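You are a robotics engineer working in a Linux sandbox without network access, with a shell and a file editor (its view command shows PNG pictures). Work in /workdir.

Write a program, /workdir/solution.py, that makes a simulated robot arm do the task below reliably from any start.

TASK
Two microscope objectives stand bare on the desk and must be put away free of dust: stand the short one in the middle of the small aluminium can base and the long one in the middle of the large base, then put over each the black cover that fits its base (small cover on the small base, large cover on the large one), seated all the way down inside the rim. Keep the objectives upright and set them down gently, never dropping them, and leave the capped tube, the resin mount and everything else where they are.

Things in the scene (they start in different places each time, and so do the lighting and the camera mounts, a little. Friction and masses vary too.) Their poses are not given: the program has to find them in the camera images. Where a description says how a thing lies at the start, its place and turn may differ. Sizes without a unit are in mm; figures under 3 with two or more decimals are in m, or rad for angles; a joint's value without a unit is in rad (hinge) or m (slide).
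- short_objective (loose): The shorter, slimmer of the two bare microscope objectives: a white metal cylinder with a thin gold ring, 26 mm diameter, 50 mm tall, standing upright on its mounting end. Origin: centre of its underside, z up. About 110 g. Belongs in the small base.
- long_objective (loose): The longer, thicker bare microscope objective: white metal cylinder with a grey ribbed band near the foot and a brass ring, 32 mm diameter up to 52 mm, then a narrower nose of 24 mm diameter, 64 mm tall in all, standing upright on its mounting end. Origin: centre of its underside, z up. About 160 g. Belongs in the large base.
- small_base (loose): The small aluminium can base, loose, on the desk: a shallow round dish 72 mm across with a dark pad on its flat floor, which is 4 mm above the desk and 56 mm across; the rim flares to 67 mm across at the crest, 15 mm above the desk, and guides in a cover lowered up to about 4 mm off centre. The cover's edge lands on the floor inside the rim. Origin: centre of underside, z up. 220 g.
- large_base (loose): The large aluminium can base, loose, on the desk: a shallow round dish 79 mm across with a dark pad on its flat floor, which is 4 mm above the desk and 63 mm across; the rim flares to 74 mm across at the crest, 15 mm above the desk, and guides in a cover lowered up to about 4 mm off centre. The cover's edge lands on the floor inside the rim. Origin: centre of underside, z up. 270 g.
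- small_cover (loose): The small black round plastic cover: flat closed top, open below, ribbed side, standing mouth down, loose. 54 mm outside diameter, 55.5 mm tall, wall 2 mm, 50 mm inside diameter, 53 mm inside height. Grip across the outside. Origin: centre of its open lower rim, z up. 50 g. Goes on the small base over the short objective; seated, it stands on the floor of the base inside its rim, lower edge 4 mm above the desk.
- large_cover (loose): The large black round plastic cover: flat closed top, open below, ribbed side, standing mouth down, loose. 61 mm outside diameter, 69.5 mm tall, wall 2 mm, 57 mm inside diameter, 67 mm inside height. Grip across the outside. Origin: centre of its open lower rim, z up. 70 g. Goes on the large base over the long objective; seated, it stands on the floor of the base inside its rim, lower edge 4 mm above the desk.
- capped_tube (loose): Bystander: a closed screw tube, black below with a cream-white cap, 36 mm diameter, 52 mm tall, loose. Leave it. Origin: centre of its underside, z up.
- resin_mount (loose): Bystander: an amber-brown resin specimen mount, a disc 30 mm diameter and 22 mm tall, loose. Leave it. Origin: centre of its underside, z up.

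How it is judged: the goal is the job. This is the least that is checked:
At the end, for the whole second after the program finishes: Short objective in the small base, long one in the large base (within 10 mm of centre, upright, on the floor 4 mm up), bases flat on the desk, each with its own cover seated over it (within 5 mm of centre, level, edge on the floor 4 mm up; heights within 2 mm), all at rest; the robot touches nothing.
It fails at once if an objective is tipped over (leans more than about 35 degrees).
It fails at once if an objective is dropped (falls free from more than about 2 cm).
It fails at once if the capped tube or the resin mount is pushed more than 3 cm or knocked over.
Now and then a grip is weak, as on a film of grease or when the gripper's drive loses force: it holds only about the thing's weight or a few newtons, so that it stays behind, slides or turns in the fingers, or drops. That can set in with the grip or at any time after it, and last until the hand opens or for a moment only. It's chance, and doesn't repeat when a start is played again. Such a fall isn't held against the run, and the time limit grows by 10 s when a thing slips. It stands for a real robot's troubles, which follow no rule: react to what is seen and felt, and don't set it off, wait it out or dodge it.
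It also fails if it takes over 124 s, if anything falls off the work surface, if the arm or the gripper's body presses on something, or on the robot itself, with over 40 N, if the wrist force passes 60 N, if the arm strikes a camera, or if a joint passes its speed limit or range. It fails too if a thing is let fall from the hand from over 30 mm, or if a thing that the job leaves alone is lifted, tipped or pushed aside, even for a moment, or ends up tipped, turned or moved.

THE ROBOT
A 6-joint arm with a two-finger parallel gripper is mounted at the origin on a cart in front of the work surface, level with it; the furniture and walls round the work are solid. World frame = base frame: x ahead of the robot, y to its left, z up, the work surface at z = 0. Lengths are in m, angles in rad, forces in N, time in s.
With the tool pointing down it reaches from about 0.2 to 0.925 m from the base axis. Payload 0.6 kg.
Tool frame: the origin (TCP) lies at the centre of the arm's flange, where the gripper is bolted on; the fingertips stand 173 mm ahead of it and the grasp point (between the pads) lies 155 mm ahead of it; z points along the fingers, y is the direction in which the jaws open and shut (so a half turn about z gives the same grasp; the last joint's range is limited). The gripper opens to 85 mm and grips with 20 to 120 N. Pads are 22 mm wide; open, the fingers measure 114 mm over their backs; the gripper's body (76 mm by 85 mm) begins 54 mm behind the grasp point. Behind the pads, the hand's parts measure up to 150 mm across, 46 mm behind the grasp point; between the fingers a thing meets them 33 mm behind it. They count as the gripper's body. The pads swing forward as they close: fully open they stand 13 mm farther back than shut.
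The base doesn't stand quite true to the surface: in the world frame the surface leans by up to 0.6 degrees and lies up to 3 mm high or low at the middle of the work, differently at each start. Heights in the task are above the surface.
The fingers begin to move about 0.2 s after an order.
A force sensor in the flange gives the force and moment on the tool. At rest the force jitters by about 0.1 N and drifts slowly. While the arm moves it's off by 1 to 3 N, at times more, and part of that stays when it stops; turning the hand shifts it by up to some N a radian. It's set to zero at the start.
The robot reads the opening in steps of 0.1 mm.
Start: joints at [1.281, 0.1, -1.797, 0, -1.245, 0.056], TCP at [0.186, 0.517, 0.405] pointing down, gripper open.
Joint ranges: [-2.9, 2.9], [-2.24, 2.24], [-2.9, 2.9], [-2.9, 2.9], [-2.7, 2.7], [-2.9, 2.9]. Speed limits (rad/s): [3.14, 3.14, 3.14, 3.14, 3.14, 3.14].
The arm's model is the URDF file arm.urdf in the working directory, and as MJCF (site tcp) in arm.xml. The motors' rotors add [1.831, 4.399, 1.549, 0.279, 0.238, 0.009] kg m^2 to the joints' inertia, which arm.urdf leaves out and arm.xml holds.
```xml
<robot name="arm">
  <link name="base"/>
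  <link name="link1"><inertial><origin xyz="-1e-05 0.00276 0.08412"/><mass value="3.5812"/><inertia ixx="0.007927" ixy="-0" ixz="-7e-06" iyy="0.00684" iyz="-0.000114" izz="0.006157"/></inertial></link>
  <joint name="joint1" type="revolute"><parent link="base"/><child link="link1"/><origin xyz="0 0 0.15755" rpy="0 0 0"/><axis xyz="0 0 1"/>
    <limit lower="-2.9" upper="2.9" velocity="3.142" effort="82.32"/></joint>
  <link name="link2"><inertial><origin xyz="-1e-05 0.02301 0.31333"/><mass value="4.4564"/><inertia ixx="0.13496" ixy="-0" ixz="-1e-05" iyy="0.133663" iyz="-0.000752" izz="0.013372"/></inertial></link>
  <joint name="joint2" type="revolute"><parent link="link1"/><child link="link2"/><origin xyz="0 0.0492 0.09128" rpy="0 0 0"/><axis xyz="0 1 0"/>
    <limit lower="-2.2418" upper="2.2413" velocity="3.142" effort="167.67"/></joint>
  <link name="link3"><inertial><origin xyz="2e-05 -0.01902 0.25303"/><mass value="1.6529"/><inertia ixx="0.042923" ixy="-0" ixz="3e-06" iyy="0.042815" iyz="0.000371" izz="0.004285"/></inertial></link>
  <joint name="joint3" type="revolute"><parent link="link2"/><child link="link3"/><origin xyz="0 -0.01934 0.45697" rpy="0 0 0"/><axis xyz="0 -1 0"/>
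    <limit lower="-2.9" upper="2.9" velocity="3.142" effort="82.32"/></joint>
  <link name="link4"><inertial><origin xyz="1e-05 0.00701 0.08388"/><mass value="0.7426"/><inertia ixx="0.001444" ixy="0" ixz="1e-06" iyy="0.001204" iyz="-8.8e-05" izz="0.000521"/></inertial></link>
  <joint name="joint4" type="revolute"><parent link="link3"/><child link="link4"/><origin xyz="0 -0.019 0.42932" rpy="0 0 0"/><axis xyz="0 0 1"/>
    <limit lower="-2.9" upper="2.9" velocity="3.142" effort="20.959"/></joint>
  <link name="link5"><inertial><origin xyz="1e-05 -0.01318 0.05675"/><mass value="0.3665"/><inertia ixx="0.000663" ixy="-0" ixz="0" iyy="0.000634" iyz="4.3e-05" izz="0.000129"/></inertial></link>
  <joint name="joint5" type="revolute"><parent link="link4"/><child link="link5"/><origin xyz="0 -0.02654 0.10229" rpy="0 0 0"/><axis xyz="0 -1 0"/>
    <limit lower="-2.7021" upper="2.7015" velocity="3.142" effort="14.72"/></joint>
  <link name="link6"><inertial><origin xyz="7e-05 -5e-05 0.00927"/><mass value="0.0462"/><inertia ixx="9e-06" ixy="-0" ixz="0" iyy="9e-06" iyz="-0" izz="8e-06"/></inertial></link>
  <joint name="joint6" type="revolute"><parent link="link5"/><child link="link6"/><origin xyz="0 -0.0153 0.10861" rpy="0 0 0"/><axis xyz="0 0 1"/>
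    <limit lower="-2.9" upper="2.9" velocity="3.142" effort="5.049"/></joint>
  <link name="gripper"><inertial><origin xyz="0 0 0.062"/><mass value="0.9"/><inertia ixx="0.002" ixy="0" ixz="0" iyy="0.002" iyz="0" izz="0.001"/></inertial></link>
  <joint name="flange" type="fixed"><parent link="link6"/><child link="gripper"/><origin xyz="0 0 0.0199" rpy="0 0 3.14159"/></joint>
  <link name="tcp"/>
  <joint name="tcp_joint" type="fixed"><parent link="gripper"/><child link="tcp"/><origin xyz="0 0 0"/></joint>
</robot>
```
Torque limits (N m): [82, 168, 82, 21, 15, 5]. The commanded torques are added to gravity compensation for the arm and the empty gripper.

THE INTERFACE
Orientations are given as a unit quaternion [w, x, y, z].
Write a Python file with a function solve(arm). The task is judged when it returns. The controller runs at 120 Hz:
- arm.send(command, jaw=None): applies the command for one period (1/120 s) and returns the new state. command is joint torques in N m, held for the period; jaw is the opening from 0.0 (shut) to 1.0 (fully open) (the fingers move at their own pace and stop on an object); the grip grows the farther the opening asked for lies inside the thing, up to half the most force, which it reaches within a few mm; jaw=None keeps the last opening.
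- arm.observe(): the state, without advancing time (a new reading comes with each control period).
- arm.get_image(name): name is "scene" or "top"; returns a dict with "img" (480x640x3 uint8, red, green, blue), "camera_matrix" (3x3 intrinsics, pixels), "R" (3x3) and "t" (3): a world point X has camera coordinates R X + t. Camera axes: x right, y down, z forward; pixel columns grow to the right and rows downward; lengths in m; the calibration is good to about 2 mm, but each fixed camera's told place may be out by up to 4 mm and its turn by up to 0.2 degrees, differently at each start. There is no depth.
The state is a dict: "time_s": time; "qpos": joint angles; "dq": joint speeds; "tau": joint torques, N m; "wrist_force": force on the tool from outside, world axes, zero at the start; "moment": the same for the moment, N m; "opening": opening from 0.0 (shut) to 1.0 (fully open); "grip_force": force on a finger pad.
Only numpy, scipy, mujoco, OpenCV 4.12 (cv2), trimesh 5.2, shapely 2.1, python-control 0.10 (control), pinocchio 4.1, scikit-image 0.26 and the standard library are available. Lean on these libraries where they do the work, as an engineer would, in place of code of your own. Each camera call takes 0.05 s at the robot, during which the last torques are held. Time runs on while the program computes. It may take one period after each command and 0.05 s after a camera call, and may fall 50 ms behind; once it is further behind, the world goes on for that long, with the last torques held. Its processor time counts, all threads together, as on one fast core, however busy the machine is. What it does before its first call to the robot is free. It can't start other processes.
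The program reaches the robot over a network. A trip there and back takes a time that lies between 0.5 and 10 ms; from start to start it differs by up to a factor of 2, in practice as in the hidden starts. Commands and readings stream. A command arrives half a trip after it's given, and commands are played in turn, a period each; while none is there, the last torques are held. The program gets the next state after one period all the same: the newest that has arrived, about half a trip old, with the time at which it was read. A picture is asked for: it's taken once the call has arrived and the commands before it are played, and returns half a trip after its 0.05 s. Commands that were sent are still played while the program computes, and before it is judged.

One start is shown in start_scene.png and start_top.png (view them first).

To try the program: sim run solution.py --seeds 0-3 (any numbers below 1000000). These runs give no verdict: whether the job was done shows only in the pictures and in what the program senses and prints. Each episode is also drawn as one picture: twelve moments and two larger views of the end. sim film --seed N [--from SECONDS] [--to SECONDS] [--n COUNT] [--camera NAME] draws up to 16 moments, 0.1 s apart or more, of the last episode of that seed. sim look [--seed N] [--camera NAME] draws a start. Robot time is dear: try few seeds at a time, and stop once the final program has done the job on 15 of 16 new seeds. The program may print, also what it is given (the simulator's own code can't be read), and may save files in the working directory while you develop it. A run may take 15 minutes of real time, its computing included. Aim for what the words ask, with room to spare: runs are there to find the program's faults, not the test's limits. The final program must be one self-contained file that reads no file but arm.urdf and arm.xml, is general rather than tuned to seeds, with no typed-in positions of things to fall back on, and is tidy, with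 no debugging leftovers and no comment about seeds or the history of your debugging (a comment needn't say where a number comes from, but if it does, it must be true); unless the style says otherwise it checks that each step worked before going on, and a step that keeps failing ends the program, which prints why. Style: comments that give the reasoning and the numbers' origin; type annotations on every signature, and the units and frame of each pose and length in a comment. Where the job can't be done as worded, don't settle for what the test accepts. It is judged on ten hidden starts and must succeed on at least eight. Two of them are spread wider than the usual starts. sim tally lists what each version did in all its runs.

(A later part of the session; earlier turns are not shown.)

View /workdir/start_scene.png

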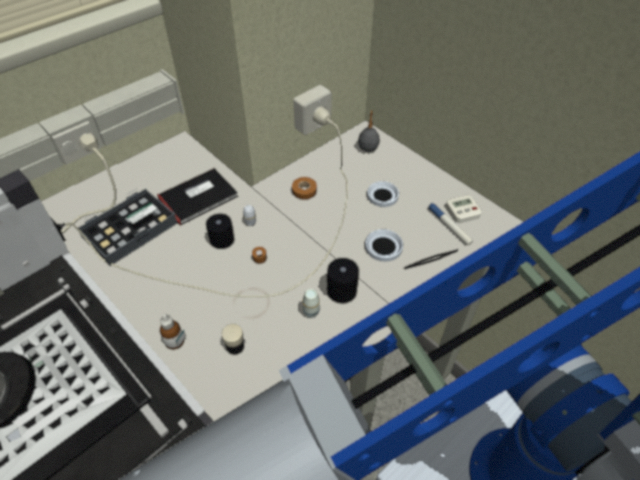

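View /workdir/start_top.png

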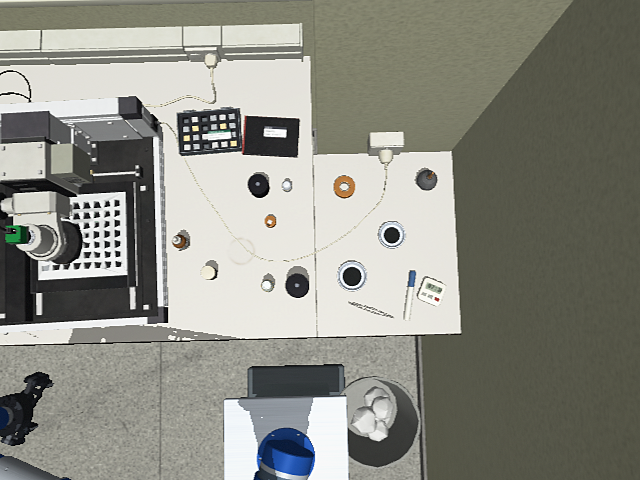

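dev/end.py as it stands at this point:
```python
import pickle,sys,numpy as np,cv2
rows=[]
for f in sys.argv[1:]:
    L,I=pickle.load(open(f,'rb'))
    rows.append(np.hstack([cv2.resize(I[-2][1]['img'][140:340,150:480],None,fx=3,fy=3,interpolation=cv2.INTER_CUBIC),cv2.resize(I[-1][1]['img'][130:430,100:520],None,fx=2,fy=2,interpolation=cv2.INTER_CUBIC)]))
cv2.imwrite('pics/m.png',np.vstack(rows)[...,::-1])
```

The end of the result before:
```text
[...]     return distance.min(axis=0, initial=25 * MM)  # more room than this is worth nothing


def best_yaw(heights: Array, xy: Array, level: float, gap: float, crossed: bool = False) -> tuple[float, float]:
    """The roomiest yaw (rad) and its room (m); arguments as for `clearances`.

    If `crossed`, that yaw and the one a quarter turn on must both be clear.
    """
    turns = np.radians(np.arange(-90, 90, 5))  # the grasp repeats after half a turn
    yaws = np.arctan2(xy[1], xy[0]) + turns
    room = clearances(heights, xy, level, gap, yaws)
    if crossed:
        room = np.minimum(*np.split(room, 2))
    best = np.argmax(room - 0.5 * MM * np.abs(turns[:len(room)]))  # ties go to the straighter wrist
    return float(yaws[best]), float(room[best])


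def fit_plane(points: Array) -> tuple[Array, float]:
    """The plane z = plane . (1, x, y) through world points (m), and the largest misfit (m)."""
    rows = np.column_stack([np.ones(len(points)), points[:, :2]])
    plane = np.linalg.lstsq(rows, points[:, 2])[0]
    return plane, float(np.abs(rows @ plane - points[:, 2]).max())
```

```bash
cd /workdir; md5sum solution.py; for r in 300-303 304-307; do sim run solution.py --seeds $r | tee -a data/final.txt | grep -v drawn; done
```

```text
720f7cce27787faa21d58b4ba4c190d2  solution.py
seed 300: ran (72.73 s, 3.33 s of it while the program computed)
  peaks (forces smoothed over 0.04 s; joint_speed as a share of its limit): {'wrist_N': 10.9, 'joint_speed': 0.63}
  printed:
    [ 31.7 s] the top camera was out by [[-1.5, 0.0]] mm
    [ 40.1 s] short objective set down +0.2 mm high
    [ 48.0 s] long objective set down +0.4 mm high
    [ 60.3 s] small cover set down +0.5 mm high
    [ 69.1 s] large cover set down +0.7 mm high
    [ 71.3 s] done; last seen off centre: short objective 0.7 mm, long objective 0.4 mm, small cover 0.6 mm, large cover 0.4 mm
    [ 71.3 s] the capped tube is seen 0.0 mm from its first place
    [ 71.3 s] the resin mount is seen 0.1 mm from its first place
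seed 301: ran (88.37 s, 3.28 s of it while the program computed)
  peaks (forces smoothed over 0.04 s; joint_speed as a share of its limit): {'wrist_N': 8.9, 'joint_speed': 0.63}
  printed:
    [ 40.3 s] the top camera was out by [[-2.2, -4.1], [-1.7, -4.1]] mm
    [ 49.5 s] short objective set down -0.7 mm high
    [ 57.7 s] long objective set down +0.3 mm high
    [ 69.4 s] small cover set down +0.6 mm high
    [ 75.8 s] the grip weakened
    [ 79.1 s] large cover set down +5.8 mm high
    [ 85.0 s] large cover pressed: its top is -0.0 mm high
    [ 87.0 s] done; last seen off centre: short objective 0.7 mm, long objective 1.5 mm, small cover 0.7 mm, large cover 0.8 mm
    [ 87.0 s] the capped tube is seen 0.1 mm from its first place
    [ 87.0 s] the resin mount is seen 0.0 mm from its first place
seed 302: ran (84.38 s, 3.23 s of it while the program computed)
  peaks (forces smoothed over 0.04 s; joint_speed as a share of its limit): {'wrist_N': 10.15, 'joint_speed': 0.61}
  printed:
    [ 39.8 s] the top camera was out by [[2.0, -1.1], [1.8, -0.6]] mm
    [ 47.1 s] short objective set down +0.2 mm high
    [ 58.1 s] long objective set down +0.5 mm high
    [ 70.4 s] small cover set down +0.6 mm high
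    [ 80.6 s] large cover set down +0.9 mm high
    [ 83.0 s] done; last seen off centre: short objective 0.8 mm, long objective 0.5 mm, small cover 0.3 mm, large cover 0.5 mm
    [ 83.0 s] the capped tube is seen 0.1 mm from its first place
    [ 83.0 s] the resin mount is seen 0.1 mm from its first place
seed 303: ran (80.5 s, 3.23 s of it while the program computed)
  peaks (forces smoothed over 0.04 s; joint_speed as a share of its limit): {'wrist_N': 10.43, 'joint_speed': 0.62}
  printed:
    [ 39.6 s] the top camera was out by [[3.2, -2.6], [3.4, -2.6]] mm
    [ 48.4 s] short objective set down +0.3 mm high
    [ 55.9 s] long objective set down +0.3 mm high
    [ 68.0 s] small cover set down +0.6 mm high
    [ 77.4 s] large cover set down +0.7 mm high
    [ 79.1 s] done; last seen off centre: short objective 0.2 mm, long objective 1.2 mm, small cover 1.2 mm, large cover 1.4 mm
    [ 79.1 s] the capped tube is seen 0.0 mm from its first place
    [ 79.1 s] the resin mount is seen 0.0 mm from its first place
4 run
seed 304: ran (84.78 s, 2.92 s of it while the program computed)
  peaks (forces smoothed over 0.04 s; joint_speed as a share of its limit): {'wrist_N': 9.91, 'joint_speed': 0.61}
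  printed:
    [ 23.4 s] poor grip on the small cover: 53.5 mm wide, 1 N
    [ 40.2 s] the top camera was out by [[1.0, 0.8], [0.6, 1.3]] mm
    [ 49.1 s] short objective set down +0.3 mm high
    [ 59.9 s] long objective set down +0.4 mm high
    [ 71.4 s] small cover set down +0.5 mm high
    [ 81.5 s] large cover set down +0.7 mm high
    [ 83.4 s] done; last seen off centre: short objective 0.8 mm, long objective 0.9 mm, small cover 0.6 mm, large cover 0.4 mm
    [ 83.4 s] the capped tube is seen 0.0 mm from its first place
    [ 83.4 s] the resin mount is seen 0.1 mm from its first place
seed 305: ran (83.68 s, 3.5 s of it while the program computed)
  peaks (forces smoothed over 0.04 s; joint_speed as a share of its limit): {'wrist_N': 10.41, 'joint_speed': 0.61}
  printed:
    [ 40.4 s] the top camera was out by [[-0.2, 5.1], [0.2, 5.1]] mm
    [ 50.0 s] short objective set down +0.3 mm high
    [ 58.8 s] long objective set down +0.3 mm high
    [ 70.3 s] small cover set down +0.6 mm high
    [ 80.0 s] large cover set down +0.8 mm high
    [ 82.3 s] done; last seen off centre: short objective 1.0 mm, long objective 1.2 mm, small cover 0.2 mm, large cover 0.9 mm
    [ 82.3 s] the capped tube is seen 0.1 mm from its first place
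    [ 82.3 s] the resin mount is seen 0.0 mm from its first place
seed 306: ran (80.65 s, 3.26 s of it while the program computed)
  peaks (forces smoothed over 0.04 s; joint_speed as a share of its limit): {'wrist_N': 8.47, 'joint_speed': 0.61}
  printed:
    [ 37.6 s] the top camera was out by [[0.8, 0.6], [1.0, 0.6]] mm
    [ 46.3 s] short objective set down +0.3 mm high
    [ 55.9 s] long objective set down +0.4 mm high
    [ 66.7 s] small cover set down +0.5 mm high
    [ 77.4 s] large cover set down +0.9 mm high
    [ 79.2 s] done; last seen off centre: short objective 0.1 mm, long objective 0.8 mm, small cover 0.5 mm, large cover 0.8 mm
    [ 79.2 s] the capped tube is seen 0.1 mm from its first place
    [ 79.2 s] the resin mount is seen 0.0 mm from its first place
seed 307: ran (100.06 s, 3.26 s of it while the program computed)
  peaks (forces smoothed over 0.04 s; joint_speed as a share of its limit): {'wrist_N': 10.33, 'joint_speed': 0.61}
  printed:
    [ 40.8 s] the top camera was out by [[-2.0, 5.7], [-2.2, 5.4]] mm
    [ 49.5 s] short objective set down +0.3 mm high
    [ 59.5 s] long objective set down +0.5 mm high
    [ 74.6 s] small cover set down +0.6 mm high
    [ 78.7 s] the grip weakened
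    [ 79.6 s] the large cover was put down on the way
    [ 96.4 s] large cover set down +1.0 mm high
    [ 98.6 s] done; last seen off centre: short objective 0.2 mm, long objective 0.8 mm, small cover 0.9 mm, large cover 1.9 mm
    [ 98.6 s] the capped tube is seen 0.1 mm from its first place
    [ 98.6 s] the resin mount is seen 0.1 mm from its first place
4 run
```

```bash
cd /workdir; for r in 308-311 312-315; do sim run solution.py --seeds $r | tee -a data/final.txt | grep -v drawn; done
python - <<'E'
import re,cv2,numpy as np
F=re.findall(r'picture: (\S+)',open('data/final.txt').read()); o=[]
for f in F:
    a=cv2.imread(f); h=a.shape[0]; a=cv2.resize(a[h-450+110:h-40,640:1120],None,fx=1,fy=1); cv2.putText(a,f[-7:-4],(400,280),0,.8,(0,255,255),2); o.append(a)
cv2.imwrite('pics/m.png',np.vstack([np.hstack(o[i*4:i*4+4]) for i in range(4)]))
E
```

View /workdir/pics/m.png

```text
seed 308: ran (83.38 s, 3.28 s of it while the program computed)
  peaks (forces smoothed over 0.04 s; joint_speed as a share of its limit): {'wrist_N': 8.91, 'joint_speed': 0.61}
  printed:
    [ 33.0 s] poor grip on the large cover: 59.3 mm wide, 18 N
    [ 41.4 s] the top camera was out by [[-0.2, -0.3], [-0.3, -0.3]] mm
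    [ 49.9 s] short objective set down +0.3 mm high
    [ 58.0 s] long objective set down +0.4 mm high
    [ 69.3 s] small cover set down +0.6 mm high
    [ 80.1 s] large cover set down +0.9 mm high
    [ 82.0 s] done; last seen off centre: short objective 1.4 mm, long objective 0.4 mm, small cover 0.4 mm, large cover 0.7 mm
    [ 82.0 s] the capped tube is seen 0.1 mm from its first place
    [ 82.0 s] the resin mount is seen 0.1 mm from its first place
seed 309: ran (82.78 s, 3.23 s of it while the program computed)
  peaks (forces smoothed over 0.04 s; joint_speed as a share of its limit): {'wrist_N': 10.48, 'joint_speed': 0.61}
  printed:
    [ 38.9 s] the top camera was out by [[7.3, -1.6], [7.1, -2.1]] mm
    [ 48.4 s] short objective set down -0.3 mm high
    [ 57.8 s] long objective set down +0.4 mm high
    [ 70.2 s] small cover set down +0.7 mm high
    [ 79.7 s] large cover set down +0.6 mm high
    [ 81.4 s] done; last seen off centre: short objective 0.6 mm, long objective 1.3 mm, small cover 0.8 mm, large cover 1.3 mm
    [ 81.4 s] the capped tube is seen 0.2 mm from its first place
    [ 81.4 s] the resin mount is seen 0.1 mm from its first place
seed 310: ran (77.71 s, 3.2 s of it while the program computed)
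  peaks (forces smoothed over 0.04 s; joint_speed as a share of its limit): {'wrist_N': 9.77, 'joint_speed': 0.62}
  printed:
    [ 32.0 s] the top camera was out by [[-0.3, -1.2]] mm
    [ 41.0 s] short objective set down +0.2 mm high
    [ 49.4 s] long objective set down +0.4 mm high
    [ 65.1 s] small cover set down +0.6 mm high
    [ 74.3 s] large cover set down +0.7 mm high
    [ 76.3 s] done; last seen off centre: short objective 0.6 mm, long objective 0.7 mm, small cover 0.6 mm, large cover 0.9 mm
    [ 76.3 s] the capped tube is seen 0.1 mm from its first place
    [ 76.3 s] the resin mount is seen 0.0 mm from its first place
seed 311: ran (82.68 s, 3.14 s of it while the program computed)
  peaks (forces smoothed over 0.04 s; joint_speed as a share of its limit): {'wrist_N': 8.61, 'joint_speed': 0.62}
  printed:
    [ 38.7 s] the top camera was out by [[3.7, 2.0], [3.6, 1.9]] mm
    [ 48.8 s] short objective set down +0.3 mm high
    [ 58.6 s] long objective set down +0.3 mm high
    [ 71.0 s] small cover set down +0.6 mm high
    [ 79.6 s] large cover set down +0.8 mm high
    [ 81.3 s] done; last seen off centre: short objective 0.5 mm, long objective 1.0 mm, small cover 0.6 mm, large cover 0.9 mm
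    [ 81.3 s] the capped tube is seen 0.1 mm from its first place
    [ 81.3 s] the resin mount is seen 0.1 mm from its first place
4 run
seed 312: ran (102.41 s, 3.24 s of it while the program computed)
  peaks (forces smoothed over 0.04 s; joint_speed as a share of its limit): {'wrist_N': 10.43, 'joint_speed': 0.62}
  printed:
    [ 29.1 s] poor grip on the small cover: 53.4 mm wide, 2 N
    [ 41.3 s] the top camera was out by [[-4.2, -0.1], [-3.8, 0.3]] mm
    [ 48.3 s] the grip weakened
    [ 50.1 s] the short objective was put down on the way
    [ 60.1 s] short objective set down +0.3 mm high
    [ 64.0 s] the grip weakened
    [ 65.0 s] the long objective was put down on the way
    [ 75.5 s] long objective set down +0.3 mm high
    [ 88.0 s] small cover set down +0.6 mm high
    [ 98.6 s] large cover set down +0.7 mm high
    [101.0 s] done; last seen off centre: short objective 1.0 mm, long objective 0.5 mm, small cover 0.3 mm, large cover 0.9 mm
    [101.0 s] the capped tube is seen 0.1 mm from its first place
    [101.0 s] the resin mount is seen 0.0 mm from its first place
seed 313: ran (77.92 s, 3.22 s of it while the program computed)
  peaks (forces smoothed over 0.04 s; joint_speed as a share of its limit): {'wrist_N': 9.88, 'joint_speed': 0.62}
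  printed:
    [ 38.6 s] the top camera was out by [[2.7, 0.1], [2.9, 0.4]] mm
    [ 46.6 s] short objective set down +0.3 mm high
    [ 54.5 s] long objective set down +0.3 mm high
    [ 65.8 s] small cover set down +0.6 mm high
    [ 74.8 s] large cover set down +0.6 mm high
    [ 76.5 s] done; last seen off centre: short objective 1.0 mm, long objective 0.7 mm, small cover 1.2 mm, large cover 0.3 mm
    [ 76.5 s] the capped tube is seen 0.3 mm from its first place
    [ 76.5 s] the resin mount is seen 0.1 mm from its first place
seed 314: ran (85.32 s, 3.32 s of it while the program computed)
  peaks (forces smoothed over 0.04 s; joint_speed as a share of its limit): {'wrist_N': 8.61, 'joint_speed': 0.61}
  printed:
    [ 40.4 s] the top camera was out by [[-0.6, 1.5], [-1.4, 0.3]] mm
    [ 48.0 s] short objective set down +0.3 mm high
    [ 57.0 s] long objective set down without firm contact
    [ 70.9 s] small cover set down +0.6 mm high
    [ 81.5 s] large cover set down +0.6 mm high
    [ 83.9 s] done; last seen off centre: short objective 0.6 mm, long objective 1.0 mm, small cover 1.3 mm, large cover 1.4 mm
    [ 83.9 s] the capped tube is seen 0.1 mm from its first place
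    [ 83.9 s] the resin mount is seen 0.0 mm from its first place
seed 315: ran (80.78 s, 3.09 s of it while the program computed)
  peaks (forces smoothed over 0.04 s; joint_speed as a share of its limit): {'wrist_N': 10.25, 'joint_speed': 0.61}
  printed:
    [ 39.3 s] the top camera was out by [[-2.6, -1.1], [-2.6, -0.5]] mm
    [ 48.9 s] short objective set down +0.2 mm high
    [ 57.0 s] long objective set down +0.4 mm high
    [ 68.6 s] small cover set down +0.5 mm high
    [ 77.7 s] large cover set down +0.6 mm high
    [ 79.4 s] done; last seen off centre: short objective 0.7 mm, long objective 1.1 mm, small cover 0.1 mm, large cover 0.4 mm
    [ 79.4 s] the capped tube is seen 0.0 mm from its first place
    [ 79.4 s] the resin mount is seen 0.1 mm from its first place
4 run
```

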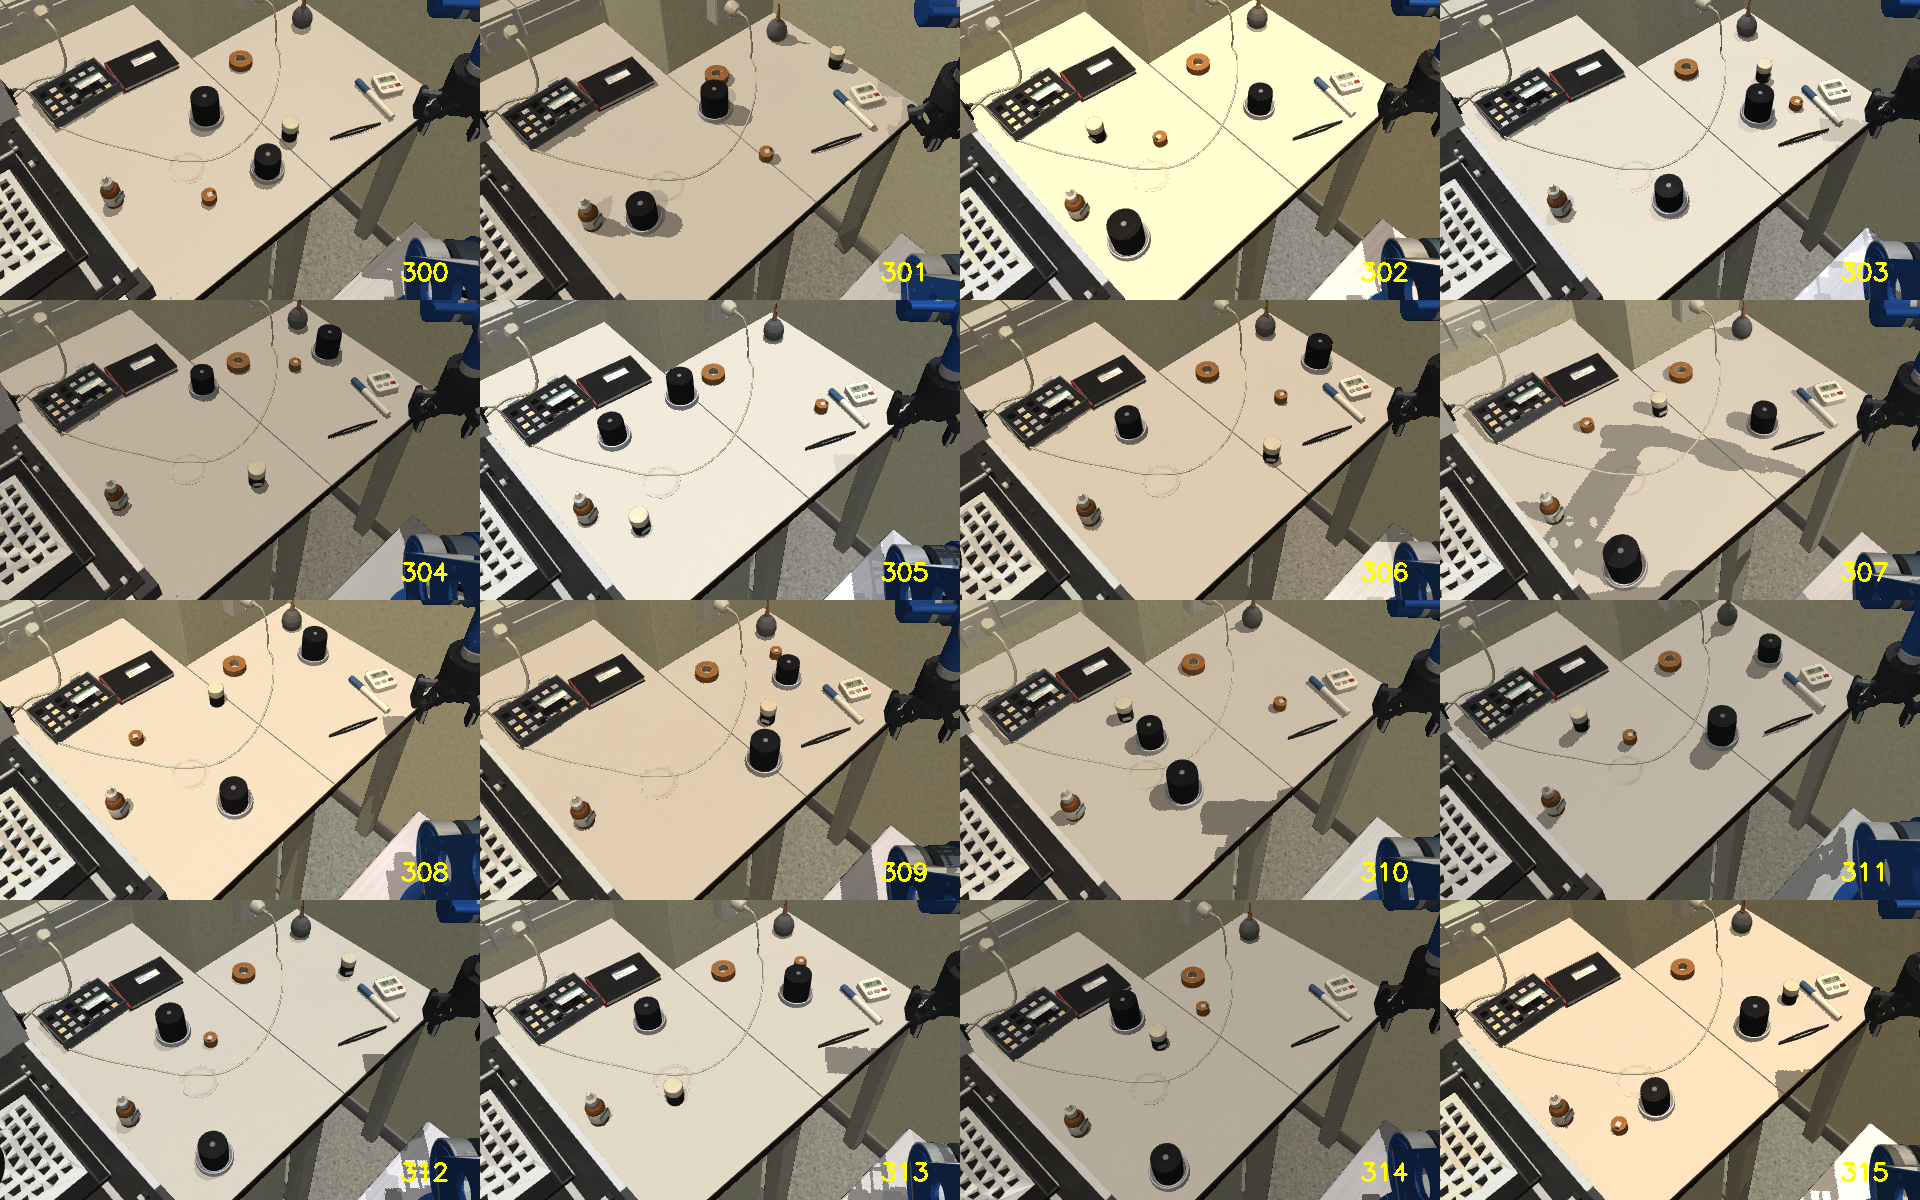

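```bash
cd /workdir; md5sum solution.py; sim tally | tail -30; grep -nE "seed|debug|TODO|print\(" solution.py; rm -rf dev data __pycache__; ls
```

```text
720f7cce27787faa21d58b4ba4c190d2  solution.py
version 1, dev/cap.py: 2 runs, on seeds 0-1; peak wrist force 0 N, highest fall 0 mm, largest shift of a thing to be left alone 0 mm
version 2, dev/cap.py: 16 runs, on seeds 0-15; peak wrist force 0 N, highest fall 0 mm, largest shift of a thing to be left alone 0 mm
version 3, dev/ident.py: 1 runs, on seeds 0; peak wrist force 1 N, highest fall 0 mm, largest shift of a thing to be left alone 0 mm
version 4, dev/run.py: 9 runs, on seeds 0-4,106,201,205; peak wrist force 28 N, highest fall 0 mm, largest shift of a thing to be left alone 0 mm
version 5, dev/inj2.py: 1 runs, on seeds 13; peak wrist force 10 N, highest fall 0 mm, largest shift of a thing to be left alone 0 mm
version 6, dev/inj1.py: 1 runs, on seeds 5; peak wrist force 9 N, highest fall 0 mm, largest shift of a thing to be left alone 0 mm
version 7, solution.py: 8 runs, on seeds 100-107; peak wrist force 14 N, highest fall 0 mm, largest shift of a thing to be left alone 0 mm
version 8, dev/cap2.py: 2 runs, on seeds 106,205; peak wrist force 2 N, highest fall 0 mm, largest shift of a thing to be left alone 0 mm
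version 9, solution.py: 8 runs, on seeds 200-207; peak wrist force 28 N, highest fall 0 mm, largest shift of a thing to be left alone 0 mm
version 10, dev/inj3.py: 1 runs, on seeds 201; peak wrist force 13 N, highest fall 0 mm, largest shift of a thing to be left alone 0 mm
version 11, solution.py: 1 runs, on seeds 205; peak wrist force 8 N, highest fall 0 mm, largest shift of a thing to be left alone 0 mm
version 12, solution.py as it stands: 16 runs, on seeds 300-315; peak wrist force 11 N, highest fall 0 mm, largest shift of a thing to be left alone 0 mm
882:        print(f"[{self.robot.state['time_s']:5.1f} s] {text}")
arm.urdf
arm.xml
pics
solution.py
start_scene.png
start_top.png
```

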